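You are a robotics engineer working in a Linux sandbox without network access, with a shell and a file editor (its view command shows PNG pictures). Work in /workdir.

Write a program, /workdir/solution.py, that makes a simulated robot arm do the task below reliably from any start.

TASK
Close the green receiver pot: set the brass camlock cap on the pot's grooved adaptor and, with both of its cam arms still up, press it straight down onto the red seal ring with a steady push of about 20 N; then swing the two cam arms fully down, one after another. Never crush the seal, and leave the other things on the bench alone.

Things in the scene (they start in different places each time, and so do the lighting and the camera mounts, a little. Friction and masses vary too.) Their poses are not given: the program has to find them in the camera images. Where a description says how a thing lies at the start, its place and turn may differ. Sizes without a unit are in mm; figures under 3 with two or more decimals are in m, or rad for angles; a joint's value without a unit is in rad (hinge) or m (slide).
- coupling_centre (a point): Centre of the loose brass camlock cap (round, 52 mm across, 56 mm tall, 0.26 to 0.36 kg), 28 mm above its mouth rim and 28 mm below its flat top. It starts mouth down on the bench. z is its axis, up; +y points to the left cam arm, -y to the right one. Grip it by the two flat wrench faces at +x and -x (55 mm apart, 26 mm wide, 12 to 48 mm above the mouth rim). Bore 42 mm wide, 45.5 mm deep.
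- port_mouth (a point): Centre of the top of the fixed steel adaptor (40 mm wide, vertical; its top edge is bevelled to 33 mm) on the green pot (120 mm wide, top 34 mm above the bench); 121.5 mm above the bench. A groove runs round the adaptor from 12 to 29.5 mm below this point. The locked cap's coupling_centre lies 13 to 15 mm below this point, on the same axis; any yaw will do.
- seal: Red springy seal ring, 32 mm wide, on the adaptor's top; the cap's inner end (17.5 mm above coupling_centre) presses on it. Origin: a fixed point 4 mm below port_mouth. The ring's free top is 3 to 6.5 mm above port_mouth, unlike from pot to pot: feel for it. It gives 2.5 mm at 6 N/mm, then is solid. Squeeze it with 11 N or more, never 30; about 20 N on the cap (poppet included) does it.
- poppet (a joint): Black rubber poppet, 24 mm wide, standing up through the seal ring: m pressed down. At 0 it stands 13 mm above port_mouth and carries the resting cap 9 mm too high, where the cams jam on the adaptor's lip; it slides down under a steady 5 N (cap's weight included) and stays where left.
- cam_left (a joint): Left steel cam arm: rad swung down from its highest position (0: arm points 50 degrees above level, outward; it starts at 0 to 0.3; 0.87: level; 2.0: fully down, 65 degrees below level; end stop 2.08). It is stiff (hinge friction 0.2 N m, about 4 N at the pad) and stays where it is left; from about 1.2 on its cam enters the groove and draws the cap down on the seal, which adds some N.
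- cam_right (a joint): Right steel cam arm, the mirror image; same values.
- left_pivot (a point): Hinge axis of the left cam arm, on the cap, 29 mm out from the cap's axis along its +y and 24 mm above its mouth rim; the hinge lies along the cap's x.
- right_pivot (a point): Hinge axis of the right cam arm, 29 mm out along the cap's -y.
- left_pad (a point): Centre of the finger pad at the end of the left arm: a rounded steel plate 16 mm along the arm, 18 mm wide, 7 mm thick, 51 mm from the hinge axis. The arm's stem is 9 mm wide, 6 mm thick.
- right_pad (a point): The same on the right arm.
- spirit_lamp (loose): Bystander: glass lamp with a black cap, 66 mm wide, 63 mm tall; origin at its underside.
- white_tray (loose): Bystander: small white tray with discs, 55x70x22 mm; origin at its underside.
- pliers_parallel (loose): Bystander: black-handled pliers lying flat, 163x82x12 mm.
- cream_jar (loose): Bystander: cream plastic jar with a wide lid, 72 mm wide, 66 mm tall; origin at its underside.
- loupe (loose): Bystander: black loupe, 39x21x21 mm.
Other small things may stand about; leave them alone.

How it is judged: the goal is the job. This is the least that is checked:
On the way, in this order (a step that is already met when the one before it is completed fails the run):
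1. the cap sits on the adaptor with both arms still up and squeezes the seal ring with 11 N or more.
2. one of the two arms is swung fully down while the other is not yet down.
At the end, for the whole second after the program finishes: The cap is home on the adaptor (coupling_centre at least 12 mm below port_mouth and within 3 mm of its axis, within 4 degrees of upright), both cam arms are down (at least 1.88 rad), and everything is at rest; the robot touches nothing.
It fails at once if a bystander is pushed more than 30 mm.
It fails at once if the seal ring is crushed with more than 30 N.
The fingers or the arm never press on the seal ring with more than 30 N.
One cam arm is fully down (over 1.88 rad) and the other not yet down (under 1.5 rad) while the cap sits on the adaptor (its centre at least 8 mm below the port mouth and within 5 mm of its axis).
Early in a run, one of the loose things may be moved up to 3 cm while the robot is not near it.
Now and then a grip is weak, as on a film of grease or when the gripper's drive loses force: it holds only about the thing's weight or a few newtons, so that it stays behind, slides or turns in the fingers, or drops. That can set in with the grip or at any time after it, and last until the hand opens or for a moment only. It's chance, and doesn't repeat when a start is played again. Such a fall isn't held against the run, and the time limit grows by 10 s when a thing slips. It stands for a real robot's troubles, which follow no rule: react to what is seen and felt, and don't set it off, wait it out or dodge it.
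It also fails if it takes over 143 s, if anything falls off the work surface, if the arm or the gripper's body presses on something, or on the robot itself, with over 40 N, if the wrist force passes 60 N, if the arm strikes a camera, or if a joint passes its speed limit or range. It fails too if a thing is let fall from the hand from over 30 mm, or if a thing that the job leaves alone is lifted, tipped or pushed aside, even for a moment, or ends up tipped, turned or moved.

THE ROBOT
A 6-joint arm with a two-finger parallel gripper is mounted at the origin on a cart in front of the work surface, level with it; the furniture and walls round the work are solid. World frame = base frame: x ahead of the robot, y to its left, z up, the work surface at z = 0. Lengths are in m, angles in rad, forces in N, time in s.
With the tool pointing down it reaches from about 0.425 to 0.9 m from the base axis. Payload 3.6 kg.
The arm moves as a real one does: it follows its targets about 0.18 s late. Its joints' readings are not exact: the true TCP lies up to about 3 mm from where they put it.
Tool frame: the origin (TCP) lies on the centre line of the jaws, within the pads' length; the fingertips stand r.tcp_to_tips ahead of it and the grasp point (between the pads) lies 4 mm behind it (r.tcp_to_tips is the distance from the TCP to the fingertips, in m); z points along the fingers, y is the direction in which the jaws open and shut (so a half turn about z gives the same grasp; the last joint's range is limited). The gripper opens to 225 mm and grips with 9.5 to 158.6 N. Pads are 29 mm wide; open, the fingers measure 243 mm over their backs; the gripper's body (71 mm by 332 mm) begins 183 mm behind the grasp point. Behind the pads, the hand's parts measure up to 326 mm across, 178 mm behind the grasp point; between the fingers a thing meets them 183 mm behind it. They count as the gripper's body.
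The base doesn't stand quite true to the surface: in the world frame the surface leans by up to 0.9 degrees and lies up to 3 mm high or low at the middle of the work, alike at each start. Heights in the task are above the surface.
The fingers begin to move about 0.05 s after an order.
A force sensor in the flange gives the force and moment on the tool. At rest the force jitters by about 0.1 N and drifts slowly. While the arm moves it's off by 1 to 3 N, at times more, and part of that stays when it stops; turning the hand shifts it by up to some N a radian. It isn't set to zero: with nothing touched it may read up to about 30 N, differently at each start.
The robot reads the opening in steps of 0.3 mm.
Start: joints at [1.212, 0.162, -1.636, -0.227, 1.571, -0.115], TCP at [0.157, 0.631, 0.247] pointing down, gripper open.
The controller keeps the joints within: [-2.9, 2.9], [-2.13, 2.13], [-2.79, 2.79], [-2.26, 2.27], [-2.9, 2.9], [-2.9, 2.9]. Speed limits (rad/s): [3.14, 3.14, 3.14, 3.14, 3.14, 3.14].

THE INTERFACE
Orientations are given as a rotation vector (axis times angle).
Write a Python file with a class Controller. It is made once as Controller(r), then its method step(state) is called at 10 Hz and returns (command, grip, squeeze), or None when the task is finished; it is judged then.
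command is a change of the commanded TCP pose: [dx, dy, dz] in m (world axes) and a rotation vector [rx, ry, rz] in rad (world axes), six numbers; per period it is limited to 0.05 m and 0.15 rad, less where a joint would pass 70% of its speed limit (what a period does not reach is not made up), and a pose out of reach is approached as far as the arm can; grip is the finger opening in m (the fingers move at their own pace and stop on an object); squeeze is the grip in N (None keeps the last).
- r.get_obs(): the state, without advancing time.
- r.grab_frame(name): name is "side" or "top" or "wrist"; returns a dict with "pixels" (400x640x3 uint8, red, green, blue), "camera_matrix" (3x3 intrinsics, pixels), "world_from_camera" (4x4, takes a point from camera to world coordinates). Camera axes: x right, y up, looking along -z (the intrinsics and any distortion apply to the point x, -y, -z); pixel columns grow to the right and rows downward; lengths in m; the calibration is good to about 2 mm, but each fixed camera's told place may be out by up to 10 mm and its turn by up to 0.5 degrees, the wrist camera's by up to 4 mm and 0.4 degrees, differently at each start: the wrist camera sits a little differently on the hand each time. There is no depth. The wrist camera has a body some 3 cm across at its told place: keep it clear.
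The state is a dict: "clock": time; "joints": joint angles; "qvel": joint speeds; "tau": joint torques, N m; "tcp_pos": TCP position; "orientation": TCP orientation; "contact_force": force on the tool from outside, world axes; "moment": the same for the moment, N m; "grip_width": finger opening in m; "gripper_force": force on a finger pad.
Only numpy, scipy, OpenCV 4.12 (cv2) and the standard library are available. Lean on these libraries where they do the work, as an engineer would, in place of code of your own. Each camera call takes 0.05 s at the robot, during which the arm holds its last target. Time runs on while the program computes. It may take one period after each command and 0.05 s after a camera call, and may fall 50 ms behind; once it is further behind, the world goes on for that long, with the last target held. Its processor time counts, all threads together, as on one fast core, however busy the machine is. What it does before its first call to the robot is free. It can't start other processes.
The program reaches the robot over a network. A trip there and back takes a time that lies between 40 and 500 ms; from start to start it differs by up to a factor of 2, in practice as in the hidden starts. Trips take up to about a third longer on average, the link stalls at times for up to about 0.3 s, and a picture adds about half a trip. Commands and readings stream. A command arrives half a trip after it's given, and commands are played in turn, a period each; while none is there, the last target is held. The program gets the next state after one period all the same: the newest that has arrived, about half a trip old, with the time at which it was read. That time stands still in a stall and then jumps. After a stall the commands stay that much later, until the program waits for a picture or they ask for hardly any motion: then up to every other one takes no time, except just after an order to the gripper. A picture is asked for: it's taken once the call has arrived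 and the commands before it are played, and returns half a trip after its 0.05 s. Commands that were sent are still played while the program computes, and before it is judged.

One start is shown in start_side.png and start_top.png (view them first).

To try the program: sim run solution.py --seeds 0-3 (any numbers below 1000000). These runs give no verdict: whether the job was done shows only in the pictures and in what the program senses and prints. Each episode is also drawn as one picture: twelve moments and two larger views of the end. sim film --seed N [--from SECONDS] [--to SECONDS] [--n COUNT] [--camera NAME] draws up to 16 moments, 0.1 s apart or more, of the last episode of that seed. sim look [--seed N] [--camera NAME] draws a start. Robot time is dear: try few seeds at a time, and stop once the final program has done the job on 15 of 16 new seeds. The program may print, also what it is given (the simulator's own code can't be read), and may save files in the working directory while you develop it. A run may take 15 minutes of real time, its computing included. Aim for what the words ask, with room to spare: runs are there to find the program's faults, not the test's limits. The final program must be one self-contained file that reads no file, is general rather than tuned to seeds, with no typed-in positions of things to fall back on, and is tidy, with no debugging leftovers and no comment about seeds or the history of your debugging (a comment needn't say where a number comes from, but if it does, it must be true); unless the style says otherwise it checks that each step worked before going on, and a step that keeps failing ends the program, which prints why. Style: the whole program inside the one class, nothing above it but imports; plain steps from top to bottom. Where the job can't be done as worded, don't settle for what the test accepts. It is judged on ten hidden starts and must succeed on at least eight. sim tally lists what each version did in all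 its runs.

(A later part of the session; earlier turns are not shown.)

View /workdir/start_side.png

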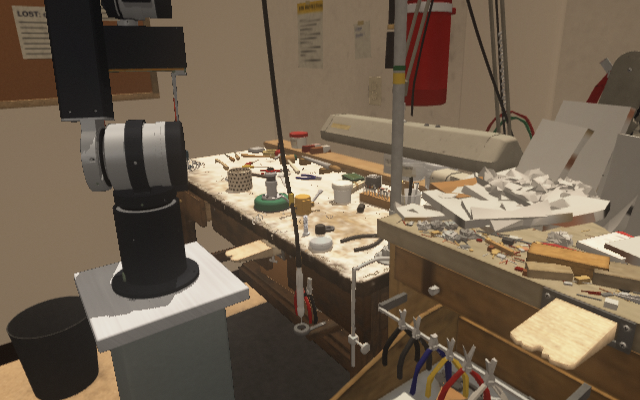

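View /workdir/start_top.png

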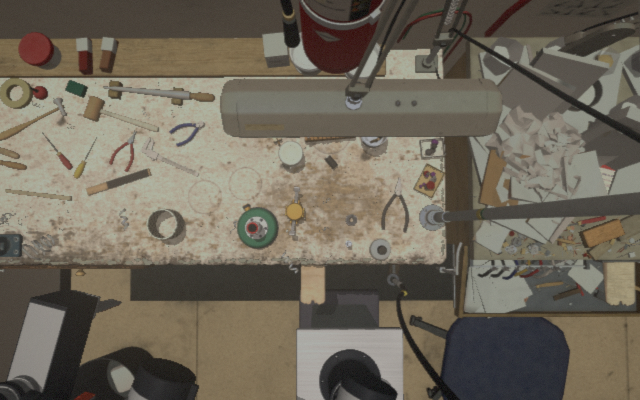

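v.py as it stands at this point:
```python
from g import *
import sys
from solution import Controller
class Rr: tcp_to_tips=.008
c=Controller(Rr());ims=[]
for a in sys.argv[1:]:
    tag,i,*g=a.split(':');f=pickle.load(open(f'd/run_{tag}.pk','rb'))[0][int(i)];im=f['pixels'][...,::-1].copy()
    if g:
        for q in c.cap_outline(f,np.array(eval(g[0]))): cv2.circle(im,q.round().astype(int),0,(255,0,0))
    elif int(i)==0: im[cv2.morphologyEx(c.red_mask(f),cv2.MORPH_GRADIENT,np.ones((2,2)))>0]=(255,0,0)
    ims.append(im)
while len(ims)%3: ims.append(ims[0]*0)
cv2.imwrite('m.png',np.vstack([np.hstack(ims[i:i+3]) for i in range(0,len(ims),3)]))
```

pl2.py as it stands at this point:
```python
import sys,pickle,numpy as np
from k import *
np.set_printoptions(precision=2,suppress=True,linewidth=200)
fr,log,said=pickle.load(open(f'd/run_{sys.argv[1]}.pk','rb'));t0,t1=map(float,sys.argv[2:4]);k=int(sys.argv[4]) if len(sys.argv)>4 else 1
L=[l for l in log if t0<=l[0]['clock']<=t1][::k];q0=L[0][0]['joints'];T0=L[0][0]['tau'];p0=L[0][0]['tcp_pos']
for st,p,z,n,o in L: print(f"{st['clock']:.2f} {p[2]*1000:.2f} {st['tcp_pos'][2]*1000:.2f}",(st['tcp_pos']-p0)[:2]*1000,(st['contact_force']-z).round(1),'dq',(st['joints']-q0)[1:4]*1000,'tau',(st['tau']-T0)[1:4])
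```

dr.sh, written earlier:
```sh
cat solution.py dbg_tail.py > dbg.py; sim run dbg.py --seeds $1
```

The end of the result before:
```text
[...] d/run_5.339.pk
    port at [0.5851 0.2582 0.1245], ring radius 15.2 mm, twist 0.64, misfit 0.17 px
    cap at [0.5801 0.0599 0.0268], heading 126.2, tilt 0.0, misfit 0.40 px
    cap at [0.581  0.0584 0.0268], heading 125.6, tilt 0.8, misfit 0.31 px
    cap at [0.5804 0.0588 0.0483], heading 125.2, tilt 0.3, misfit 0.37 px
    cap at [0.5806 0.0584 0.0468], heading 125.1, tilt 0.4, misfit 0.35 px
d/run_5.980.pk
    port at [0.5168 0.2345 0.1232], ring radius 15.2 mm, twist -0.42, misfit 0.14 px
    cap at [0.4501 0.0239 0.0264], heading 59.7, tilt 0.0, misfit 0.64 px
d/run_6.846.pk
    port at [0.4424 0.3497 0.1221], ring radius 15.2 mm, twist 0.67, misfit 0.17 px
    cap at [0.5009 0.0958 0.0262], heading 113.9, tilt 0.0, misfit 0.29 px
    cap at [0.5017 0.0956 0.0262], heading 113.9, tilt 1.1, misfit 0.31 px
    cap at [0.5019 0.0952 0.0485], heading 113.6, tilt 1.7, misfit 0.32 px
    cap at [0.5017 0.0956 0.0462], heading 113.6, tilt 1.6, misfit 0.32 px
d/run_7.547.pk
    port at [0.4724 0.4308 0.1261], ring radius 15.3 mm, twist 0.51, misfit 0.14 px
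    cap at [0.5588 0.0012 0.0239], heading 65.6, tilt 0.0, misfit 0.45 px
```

```bash
cd /workdir; sed -i 's/(8, -93)))/(6.7, -94.3)))/' solution.py; mkdir -p d/old; mv d/run_* d/old/; for s in 16 46 54 35; do bash dr.sh $s; done | grep -v 'drawn\|1 run\|printed\|arms along'
```

```text
seed 16: stopped at 143.01 s: out of time (143.01 s, 0.88 s of it while the program computed)
  peaks (forces smoothed over 0.04 s; joint_speed as a share of its limit): {'wrist_N': 4.86, 'joint_speed': 0.34}
       0.0 s  camera correction [ 0.51  3.45 -1.5   0.14  0.24  0.01], misfit 0.18 px
       7.6 s  port at [0.4727 0.4306 0.128 ], ring radius 15.3 mm, twist 0.66, misfit 0.14 px
      13.3 s  cap at [0.5582 0.0007 0.0247], heading 65.5, tilt 0.0, misfit 0.40 px
      13.3 s  grip: 90 deg off the wrench faces, hand leaning 20 deg
      19.0 s  cap at [0.5589 0.0013 0.0247], heading 65.4, tilt 0.0, misfit 0.32 px
      23.9 s  closed to 51.2 mm with 20.0 N
      25.7 s  cap at [0.5587 0.002  0.0471], heading 65.3, tilt 1.4, misfit 0.40 px
      25.7 s  cap at [0.5589 0.0018 0.0446], heading 65.1, tilt 1.4, misfit 0.41 px
      25.7 s  in hand: shifted [0.1 0.5 0. ] mm
      31.4 s  cap at [0.4738 0.4286 0.1856], heading 179.8, tilt 5.3, misfit 1.37 px
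      31.4 s  Setback: the cap was not recognised
      52.2 s  cap at [0.5578 0.0006 0.0251], heading 65.2, tilt 0.0, misfit 0.45 px
      52.2 s  grip: 90 deg off the wrench faces, hand leaning 20 deg
      57.8 s  cap at [0.5584 0.0011 0.0251], heading 65.4, tilt 0.0, misfit 0.25 px
      62.7 s  closed to 51.0 mm with 20.0 N
      64.5 s  cap at [0.5583 0.0021 0.0469], heading 64.6, tilt 1.4, misfit 0.42 px
      64.5 s  cap at [0.5584 0.002  0.045 ], heading 64.6, tilt 1.5, misfit 0.39 px
      64.5 s  in hand: shifted [0.1 0.8 0. ] mm
      70.3 s  cap at [0.4717 0.4277 0.188 ], heading 172.4, tilt 6.7, misfit 1.69 px
      70.3 s  Setback: the cap was not recognised
      91.0 s  cap at [0.5573 0.0006 0.025 ], heading 65.1, tilt 0.0, misfit 0.41 px
      91.0 s  grip: 90 deg off the wrench faces, hand leaning 20 deg
      96.8 s  cap at [0.558  0.0012 0.025 ], heading 65.2, tilt 0.0, misfit 0.28 px
     101.9 s  closed to 51.0 mm with 20.0 N
     103.8 s  cap at [5.567e-01 5.000e-04 5.180e-02], heading 13.0, tilt 3.4, misfit 1.35 px
     103.8 s  Setback: the cap was not recognised
     114.4 s  cap at [0.5499 0.0058 0.0254], heading 67.1, tilt 0.0, misfit 0.40 px
     114.4 s  grip: -85 deg off the wrench faces, hand leaning 15 deg
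     119.8 s  cap at [0.5503 0.0062 0.0254], heading 66.8, tilt 0.0, misfit 0.31 px
     124.8 s  closed to 51.5 mm with 20.0 N
     126.7 s  cap at [0.5502 0.0075 0.0477], heading 66.1, tilt 2.6, misfit 0.43 px
     126.7 s  cap at [0.5499 0.0068 0.0453], heading 66.4, tilt 1.2, misfit 0.43 px
     126.7 s  in hand: shifted [-0.3  0.3  0. ] mm
     133.0 s  cap at [0.4726 0.4283 0.19  ], heading 78.9, tilt 7.4, misfit 1.24 px
     133.0 s  Setback: the cap was not recognised
    dump 7.547
seed 46: ran (109.31 s, 0.28 s of it while the program computed)
  peaks (forces smoothed over 0.04 s; joint_speed as a share of its limit): {'wrist_N': 21.67, 'joint_speed': 0.41}
       0.0 s  camera correction [-0.09 -0.69 -1.1  -0.22  0.05 -0.3 ], misfit 0.18 px
       8.5 s  port at [0.5176 0.2336 0.1241], ring radius 15.3 mm, twist 0.55, misfit 0.14 px
      14.5 s  cap at [0.4472 0.0232 0.026 ], heading 58.9, tilt 0.0, misfit 0.37 px
      14.5 s  grip: 0 deg off the wrench faces, hand leaning 0 deg
      20.1 s  cap at [0.4468 0.0233 0.026 ], heading 58.2, tilt 0.0, misfit 0.28 px
      25.4 s  closed to 54.8 mm with 20.0 N
      27.3 s  cap at [0.447  0.0236 0.0485], heading 58.4, tilt 0.6, misfit 0.38 px
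      27.3 s  cap at [0.4466 0.0229 0.0458], heading 58.4, tilt 0.6, misfit 0.44 px
      27.3 s  in hand: shifted [-0.   0.1  0. ] mm
      32.4 s  cap at [0.5176 0.2345 0.1827], heading 89.9, tilt 0.1, misfit 0.31 px
      32.4 s  cap at [0.5176 0.2339 0.1806], heading 89.9, tilt 0.2, misfit 0.34 px
      32.4 s  in hand: shifted [-0.  0.  0.] mm
      43.2 s  lowered to 0.0 mm above the poppet, force [-0.  -0.1  0.2] N
      48.6 s  cap at [0.5173 0.2341 0.1165], heading 89.7, tilt 1.7, misfit 0.34 px
      48.6 s  cap seen [-0.3  0.5 -7.6] mm from the port, tilted 1.7 deg
      61.6 s  push [-4.7  0.3 10. ] at 142.94 144.04
      63.1 s  push [-5.7 -0.4 14.5] at 141.55 143.20
      66.7 s  push [-5.6 -1.9 15. ] at 140.96 143.05
      70.2 s  push [-6.  -2.1 16.5] at 140.60 142.94
      73.7 s  push [-5.6 -1.9 16.5] at 140.50 142.87
      77.2 s  push [-5.7 -1.9 17.3] at 140.40 142.92
      80.7 s  push [-6.1 -1.8 18.2] at 140.30 142.89
      81.7 s  pressed with 18.0 N, cap top 10.8 mm above the port
      92.2 s  arm swung to 2.13 rad, pushing back with 4.9 N
     103.4 s  arm swung to 2.11 rad, pushing back with 7.7 N
     106.7 s  cap at [0.518  0.2334 0.1086], heading 98.4, tilt 1.5, misfit 0.25 px
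     106.7 s  cap seen [  0.3  -0.2 -15.5] mm from the port, tilted 1.5 deg
     106.7 s  cap locked
    dump 5.980
seed 54: ran (107.88 s, 0.38 s of it while the program computed)
  peaks (forces smoothed over 0.04 s; joint_speed as a share of its limit): {'wrist_N': 20.81, 'joint_speed': 0.49}
       0.0 s  camera correction [ 0.69  1.08  2.32 -0.25 -0.13  0.01], misfit 0.20 px
       7.8 s  port at [0.5351 0.4062 0.1272], ring radius 15.3 mm, twist 0.66, misfit 0.13 px
      13.4 s  cap at [0.5865 0.0623 0.0281], heading 115.7, tilt 0.0, misfit 0.35 px
      13.4 s  grip: 5 deg off the wrench faces, hand leaning 40 deg
      18.8 s  cap at [0.587  0.0618 0.0281], heading 115.8, tilt 0.0, misfit 0.35 px
      23.8 s  closed to 55.7 mm with 19.8 N
      25.8 s  cap at [0.5864 0.0621 0.0482], heading 115.5, tilt 0.5, misfit 0.44 px
      25.8 s  cap at [0.5865 0.0619 0.0479], heading 115.5, tilt 0.5, misfit 0.43 px
      25.8 s  in hand: shifted [-0.3  0.2 -0. ] mm
      31.4 s  cap at [0.5354 0.406  0.1833], heading 90.5, tilt 2.7, misfit 0.50 px
      31.4 s  cap at [0.5354 0.4062 0.1838], heading 90.5, tilt 2.7, misfit 0.49 px
      31.4 s  in hand: shifted [ 0.1 -0.2  0. ] mm
      41.7 s  lowered to 0.0 mm above the poppet, force [ 0.3  0.1 -0.2] N
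      47.5 s  cap at [0.5343 0.4063 0.1176], heading 90.4, tilt 0.8, misfit 0.32 px
      47.5 s  cap seen [-0.8  0.1 -9.6] mm from the port, tilted 0.8 deg
      60.2 s  push [-4.  -1.7 10. ] at 146.32 147.52
      61.6 s  push [-4.1 -2.2 13.9] at 145.00 146.83
      65.2 s  push [-3.8 -2.5 13.2] at 144.30 146.72
      68.7 s  push [-4.9 -3.1 16.7] at 143.60 146.51
      72.2 s  push [-4.3 -3.1 16.9] at 143.50 146.49
      75.7 s  push [-4.7 -2.7 17.5] at 143.40 146.51
      79.2 s  push [-5.  -3.  18.1] at 143.30 146.49
      80.3 s  pressed with 17.9 N, cap top 11.2 mm above the port
      90.9 s  arm swung to 2.13 rad, pushing back with 5.2 N
     102.2 s  arm swung to 2.12 rad, pushing back with 11.5 N
     105.5 s  cap at [0.5349 0.4067 0.11  ], heading 93.6, tilt 0.7, misfit 0.28 px
     105.5 s  cap seen [ -0.2   0.5 -17.2] mm from the port, tilted 0.7 deg
     105.5 s  cap locked
    dump -3.482
seed 35: ran (99.36 s, 0.24 s of it while the program computed)
  peaks (forces smoothed over 0.04 s; joint_speed as a share of its limit): {'wrist_N': 21.47, 'joint_speed': 0.4}
       0.0 s  camera correction [-1.86  2.28  3.17  0.17 -0.12 -0.33], misfit 0.23 px
       7.2 s  port at [0.4498 0.4059 0.1257], ring radius 15.2 mm, twist 0.75, misfit 0.17 px
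      12.6 s  cap at [0.4234 0.2036 0.0294], heading 116.8, tilt 0.0, misfit 0.26 px
      12.6 s  grip: 0 deg off the wrench faces, hand leaning 0 deg
      17.3 s  cap at [0.4232 0.2033 0.0294], heading 116.6, tilt 0.0, misfit 0.29 px
      22.2 s  closed to 55.1 mm with 20.0 N
      23.9 s  cap at [0.4236 0.2028 0.0517], heading 116.4, tilt 2.1, misfit 0.41 px
      23.9 s  cap at [0.4232 0.2034 0.0493], heading 116.5, tilt 1.7, misfit 0.45 px
      23.9 s  in hand: shifted [0.1 0.2 0. ] mm
      28.4 s  cap at [0.4501 0.4054 0.1843], heading 90.0, tilt 3.0, misfit 0.38 px
      28.4 s  cap at [0.45   0.4061 0.1819], heading 90.0, tilt 2.3, misfit 0.41 px
      28.4 s  in hand: shifted [0.3 0.5 0. ] mm
      37.5 s  lowered to 0.0 mm above the poppet, force [-0.6  0.4  0. ] N
      42.7 s  cap at [0.4487 0.4061 0.1159], heading 90.7, tilt 0.1, misfit 0.33 px
      42.7 s  cap seen [-1.1  0.2 -9.8] mm from the port, tilted 0.1 deg
      54.5 s  push [-5.7 -0.7 11. ] at 145.17 146.27
      55.8 s  push [-5.8 -3.1 14.3] at 144.11 145.66
      59.4 s  push [-3.6 -2.7 12.1] at 143.53 145.58
      62.8 s  push [-6.1 -4.5 17.4] at 142.83 145.35
      66.4 s  push [-5.1 -3.7 17. ] at 142.73 145.34
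      69.9 s  push [-5.6 -4.3 18. ] at 142.63 145.34
      70.8 s  pressed with 17.9 N, cap top 11.6 mm above the port
      82.8 s  arm swung to 2.12 rad, pushing back with 5.5 N
      93.9 s  arm swung to 2.13 rad, pushing back with 5.6 N
      97.0 s  cap at [0.4496 0.4052 0.1094], heading 92.1, tilt 0.5, misfit 0.31 px
      97.0 s  cap seen [ -0.2  -0.7 -16.3] mm from the port, tilted 0.5 deg
      97.0 s  cap locked
    dump -7.897
```

```bash
cd /workdir; python3 - <<'E'
import pickle
fr=pickle.load(open('d/run_7.547.pk','rb'))[0]
print([(i,f['name'],round(f['st']['clock'],1)) for i,f in enumerate(fr)])
E
python3 v.py 7.547:7:.559,.002,.045 7.547:8:.473,.43,.184 7.547:14:.473,.43,.184 7.547:19:.558,.001,.045 7.547:23:.55,.006,.045 7.547:24:.473,.43,.184; python3 pl2.py -7.897 54.5 59.6; python3 pl2.py -7.897 68.2 70
```

View /workdir/m.png

```text
[(0, 'wrist', 0.0), (1, 'top', 0.0), (2, 'wrist', 4.8), (3, 'wrist', 7.6), (4, 'wrist', 10.6), (5, 'wrist', 13.3), (6, 'wrist', 19.0), (7, 'wrist', 25.7), (8, 'wrist', 31.4), (9, 'wrist', 49.5), (10, 'wrist', 52.2), (11, 'wrist', 57.8), (12, 'wrist', 64.5), (13, 'wrist', 70.3), (14, 'wrist', 87.9), (15, 'wrist', 91.0), (16, 'wrist', 96.8), (17, 'wrist', 103.8), (18, 'wrist', 111.4), (19, 'wrist', 114.4), (20, 'wrist', 119.8), (21, 'wrist', 126.7), (22, 'wrist', 133.0)]
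54.58 144.11 146.27 [0. 0.] [-5.5 -0.7 11. ] dq [0. 0. 0.] tau [0. 0. 0.]
54.66 144.11 146.25 [-0.02 -0.01] [-5.5 -0.6 11. ] dq [ 0.   -0.04 -0.01] tau [0.   0.   0.01]
54.76 144.11 146.22 [-0.02 -0.01] [-5.7 -0.8 10.9] dq [ 0.06 -0.    0.02] tau [ 0.    0.02 -0.01]
54.88 144.11 146.24 [-0.   -0.01] [-5.6 -0.6 10.8] dq [ 0.03 -0.02 -0.03] tau [-0.    0.01 -0.01]
54.96 144.11 146.25 [ 0.   -0.01] [-5.6 -0.9 10.9] dq [ 0.02 -0.03 -0.05] tau [ 0.03 -0.   -0.01]
55.06 144.11 146.24 [-0.   -0.01] [-5.7 -0.7 10.9] dq [ 0.03 -0.03 -0.03] tau [ 2.51 -1.46 -0.98]
55.13 144.11 146.25 [0.15 0.05] [-5.2 -2.1 11.7] dq [ 0.09 -0.39 -1.01] tau [ 1.91 -0.25  0.26]
55.23 144.11 145.79 [0.17 0.09] [-5.8 -2.6 13.7] dq [ 0.76 -1.13 -2.43] tau [ 1.11 -0.68  0.22]
55.36 144.11 145.68 [0.31 0.15] [-5.1 -2.6 13.7] dq [ 1.07 -1.4  -3.34] tau [ 1.36 -1.17  0.58]
55.48 144.11 145.65 [0.34 0.14] [-5.6 -3.2 14.5] dq [ 1.1  -1.52 -3.55] tau [ 1.75 -1.18  0.44]
55.58 144.11 145.64 [0.31 0.17] [-5.4 -3.  14.5] dq [ 1.12 -1.52 -3.57] tau [ 1.78 -1.19  0.45]
55.63 144.11 145.65 [0.35 0.16] [-5.4 -3.2 14.3] dq [ 1.11 -1.54 -3.63] tau [ 1.79 -1.18  0.45]
55.73 144.11 145.61 [0.31 0.14] [-5.4 -3.1 14.5] dq [ 1.13 -1.58 -3.59] tau [ 1.78 -1.18  0.44]
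55.83 145.71 145.66 [0.33 0.18] [-5.8 -3.1 14.3] dq [ 1.09 -1.54 -3.62] tau [ 1.79 -1.2   0.43]
55.92 149.54 145.63 [0.32 0.16] [-5.5 -3.2 14.7] dq [ 1.12 -1.54 -3.58] tau [ 1.78 -1.18  0.44]
56.07 154.10 145.60 [0.31 0.14] [-5.5 -3.4 14.6] dq [ 1.14 -1.58 -3.61] tau [ 1.79 -1.2   0.43]
56.12 157.92 145.62 [0.32 0.15] [-5.6 -3.2 14.6] dq [ 1.12 -1.58 -3.64] tau [ 1.79 -1.19  0.44]
56.23 159.53 145.64 [0.31 0.18] [-5.6 -3.1 14.4] dq [ 1.13 -1.55 -3.62] tau [ 1.8  -1.19  0.44]
56.38 159.53 145.65 [0.33 0.17] [-5.5 -3.2 14.6] dq [ 1.11 -1.54 -3.63] tau [ 1.2  -0.87  0.61]
56.47 159.53 145.64 [0.34 0.17] [-5.6 -3.1 14.4] dq [ 1.13 -1.53 -3.63] tau [-7.08  4.02  3.9 ]
56.47 159.53 145.64 [0.34 0.17] [-5.6 -3.1 14.4] dq [ 1.13 -1.53 -3.63] tau [-7.08  4.02  3.9 ]
56.55 159.32 145.63 [0.3  0.18] [-5.7 -3.3 14.5] dq [ 1.12 -1.57 -3.63] tau [-25.83  15.88  12.3 ]
56.68 158.75 145.66 [-0.53 -0.43] [3.4 2.2 9.6] dq [0.78 1.27 3.39] tau [-56.11  28.28  16.85]
56.78 157.86 147.09 [-1.8  -1.34] [1.9 1.4 1.9] dq [-2.09  6.34 15.94] tau [-59.39  32.95  14.24]
56.95 156.72 151.93 [-2.5  -1.81] [-0.4  0.6 -0.5] dq [-9.   15.77 34.22] tau [-61.16  36.2   12.57]
57.05 155.38 155.83 [-1.34 -1.01] [-0.1  0.3 -0.9] dq [-12.89  20.92  39.26] tau [-59.94  35.48  12.75]
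57.18 153.89 158.39 [-0.61 -0.57] [ 0.5  0.1 -0.9] dq [-15.65  23.93  42.26] tau [-60.47  36.01  12.58]
57.28 152.33 159.13 [-0.41 -0.36] [-0.2  0.1 -0.9] dq [-16.42  24.7   42.87] tau [-60.59  36.11  12.55]
57.38 150.73 159.27 [-0.34 -0.31] [-0.3 -0.1 -0.9] dq [-16.51  24.86  42.88] tau [-59.82  35.18  11.39]
57.47 149.16 159.25 [-0.38 -0.34] [-0.1  0.1 -0.8] dq [-16.56  24.81  42.96] tau [-54.56  31.35   8.22]
57.50 147.67 159.28 [-0.34 -0.32] [-0.4  0.2 -0.7] dq [-16.55  24.84  42.89] tau [-51.75  29.24   6.5 ]
57.67 146.33 159.73 [0.27 0.1 ] [-0.4 -0.1 -2. ] dq [-16.53  24.8   40.88] tau [-28.72  11.53  -1.27]
57.77 145.19 161.15 [2.11 1.4 ] [-0.2 -0.2  0.7] dq [-16.58  24.53  34.54] tau [-9.59  1.34 -0.1 ]
57.88 144.30 159.97 [1.84 1.26] [ 0.   0.1 -0.4] dq [-16.    21.06  30.16] tau [-3.96  2.78 -0.69]
57.97 143.73 157.77 [1.18 0.72] [-0.4  0.  -0.6] dq [-13.94  18.08  27.46] tau [-4.86  3.18 -1.02]
58.00 143.53 156.84 [0.94 0.57] [-0.2  0.7 -0.3] dq [-12.96  16.86  26.12] tau [-5.08  3.21 -1.03]
58.10 143.53 154.18 [0.46 0.22] [-0.5 -0.1 -0.3] dq [-9.88 13.28 21.47] tau [-5.46  3.2  -1.02]
58.24 143.53 150.99 [ 0.08 -0.02] [ 0.2 -0.1  0.1] dq [-6.    8.6  14.54] tau [-5.6   3.09 -0.97]
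58.38 143.53 148.51 [-0.06 -0.1 ] [ 0.3 -0.5 -0.5] dq [-2.87  4.51  7.9 ] tau [-5.71  3.   -0.92]
58.47 143.53 147.31 [-0.06 -0.11] [-0.1  0.4  0.6] dq [-1.29  2.5   4.44] tau [-5.52  2.74 -0.82]
58.51 143.53 146.89 [-0.02 -0.05] [-1.  -0.6  3.1] dq [-0.69  1.64  2.78] tau [-4.25  2.18 -0.65]
58.61 143.53 146.24 [0.25 0.13] [-1.8 -1.1  6.8] dq [ 0.42  0.03 -0.85] tau [-2.2   0.7  -0.02]
58.77 143.53 145.64 [0.64 0.37] [-2.6 -1.6  9.6] dq [ 1.59 -1.55 -4.78] tau [-0.53 -0.54  0.58]
58.88 143.53 145.53 [0.74 0.44] [-3.3 -2.2 11.3] dq [ 1.82 -1.92 -5.73] tau [ 0.42 -0.93  0.62]
58.98 143.53 145.59 [0.85 0.48] [-3.5 -2.4 11.7] dq [ 1.8  -2.01 -6.13] tau [ 0.65 -1.02  0.61]
59.08 143.53 145.54 [0.81 0.47] [-3.8 -2.4 11.9] dq [ 1.82 -2.1  -6.18] tau [ 0.73 -1.03  0.6 ]
59.17 143.53 145.53 [0.81 0.48] [-3.6 -2.6 12.1] dq [ 1.85 -2.11 -6.23] tau [ 0.74 -1.03  0.59]
59.27 143.53 145.53 [0.79 0.49] [-3.7 -2.5 12.3] dq [ 1.82 -2.14 -6.22] tau [ 0.74 -1.03  0.57]
59.38 145.12 145.58 [0.82 0.54] [-3.6 -2.7 12.1] dq [ 1.82 -2.06 -6.26] tau [ 0.75 -1.05  0.58]
59.47 148.91 145.51 [0.79 0.47] [-3.9 -2.7 11.9] dq [ 1.85 -2.15 -6.22] tau [ 0.76 -1.04  0.58]
59.56 153.44 145.54 [0.81 0.48] [-3.7 -2.7 12.1] dq [ 1.82 -2.13 -6.25] tau [ 0.74 -1.05  0.57]
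68.23 144.29 158.99 [0. 0.] [ 0.3  0.3 -1.4] dq [0. 0. 0.] tau [0. 0. 0.]
68.36 143.40 160.30 [1.92 1.37] [ 0.3 -0.  -0.1] dq [-0.03 -1.1  -7.8 ] tau [25.92 -9.45  0.94]
68.46 142.83 158.05 [1.4  0.99] [-1.1  0.5 -0.2] dq [  1.81  -5.62 -13.24] tau [24.2  -8.61  0.46]
68.55 142.63 154.97 [0.6  0.47] [-0.1  0.2 -0.8] dq [  4.96  -9.93 -18.01] tau [23.15 -8.2   0.28]
68.65 142.63 152.06 [0.1  0.12] [-0.6 -0.7 -0.7] dq [  8.35 -13.94 -23.34] tau [22.91 -8.32  0.33]
68.74 142.63 149.94 [-0.13 -0.04] [ 0.1  0.3 -0.7] dq [ 10.99 -17.04 -28.04] tau [22.84 -8.43  0.36]
68.88 142.63 147.41 [-0.33 -0.18] [-0.1 -0.5  0.3] dq [ 14.17 -20.95 -34.22] tau [22.79 -8.53  0.42]
68.97 142.63 146.34 [-0.13 -0.06] [-1.9 -1.1  5.9] dq [ 15.78 -23.08 -38.52] tau [ 25.92 -10.45   1.1 ]
69.08 142.63 145.71 [0.23 0.21] [-2.3 -1.9  9.5] dq [ 17.   -24.66 -42.47] tau [ 27.89 -11.94   1.79]
69.16 142.63 145.39 [0.44 0.33] [-3.  -1.9 10.9] dq [ 17.63 -25.51 -44.58] tau [ 28.75 -12.56   2.1 ]
69.24 142.63 145.35 [0.68 0.52] [-4.8 -3.5 15.7] dq [ 17.92 -26.01 -46.24] tau [ 30.9  -13.62   2.38]
69.38 142.63 145.34 [0.86 0.68] [-5.2 -3.5 17.1] dq [ 18.11 -26.35 -47.44] tau [ 31.76 -14.08   2.5 ]
69.48 142.63 145.37 [0.94 0.66] [-5.4 -3.9 17.3] dq [ 18.09 -26.43 -47.67] tau [ 31.89 -14.13   2.5 ]
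69.55 142.63 145.34 [0.91 0.68] [-5.5 -4.1 17.8] dq [ 18.12 -26.46 -47.71] tau [ 31.97 -14.16   2.45]
69.65 142.63 145.32 [0.87 0.67] [-5.8 -4.1 17.8] dq [ 18.11 -26.52 -47.7 ] tau [ 31.99 -14.17   2.44]
69.78 142.63 145.31 [0.88 0.66] [-5.8 -4.2 18. ] dq [ 18.12 -26.51 -47.69] tau [ 31.98 -14.17   2.44]
69.88 142.63 145.34 [0.92 0.67] [-5.6 -4.3 18. ] dq [ 18.11 -26.49 -47.75] tau [ 32.01 -14.17   2.42]
69.98 142.63 145.32 [0.89 0.68] [-5.8 -4.3 18.1] dq [ 18.13 -26.49 -47.72] tau [ 32.   -14.18   2.43]
Traceback (most recent call last):
  File "/workdir/v.py", line 7, in <module>
    tag,i,*g=a.split(':');f=pickle.load(open(f'd/run_{tag}.pk','rb'))[0][int(i)];im=f['pixels'][...,::-1].copy()
                            ~~~~~~~~~~~~~~~~~~~~~~~~~~~~~~~~~~~~~~~~~~~~^^^^^^^^
IndexError: list index out of range
```

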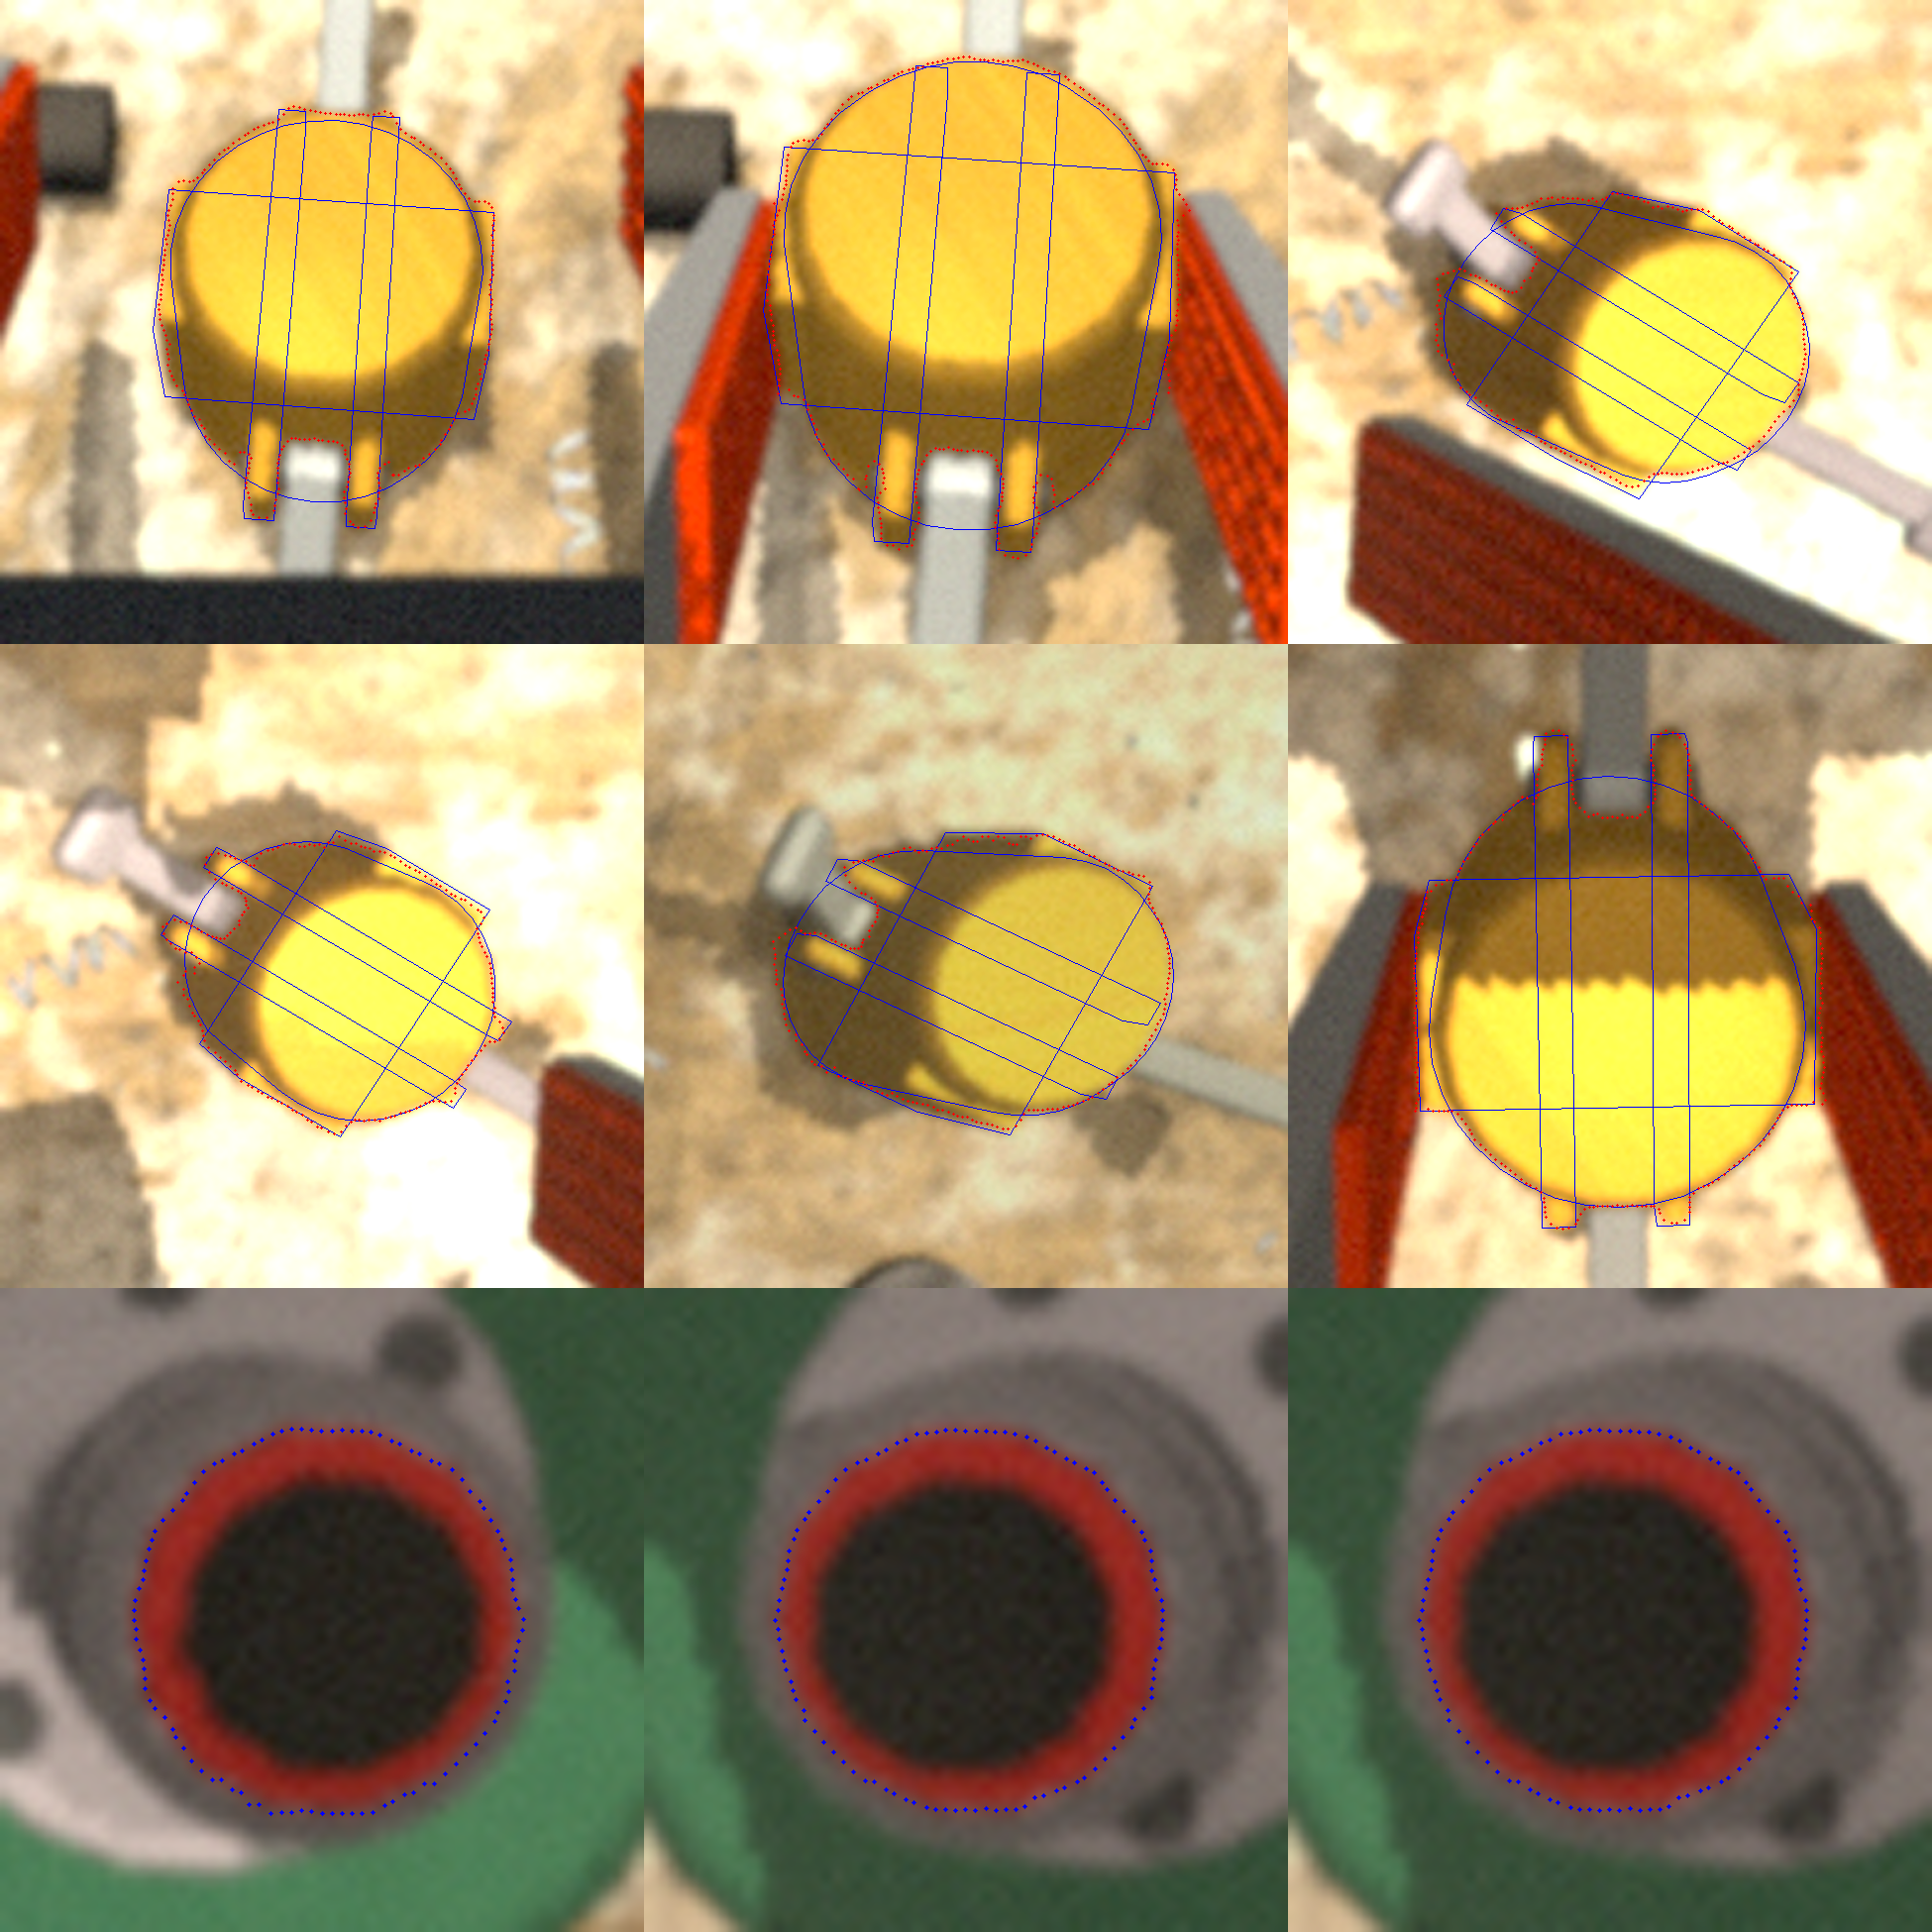

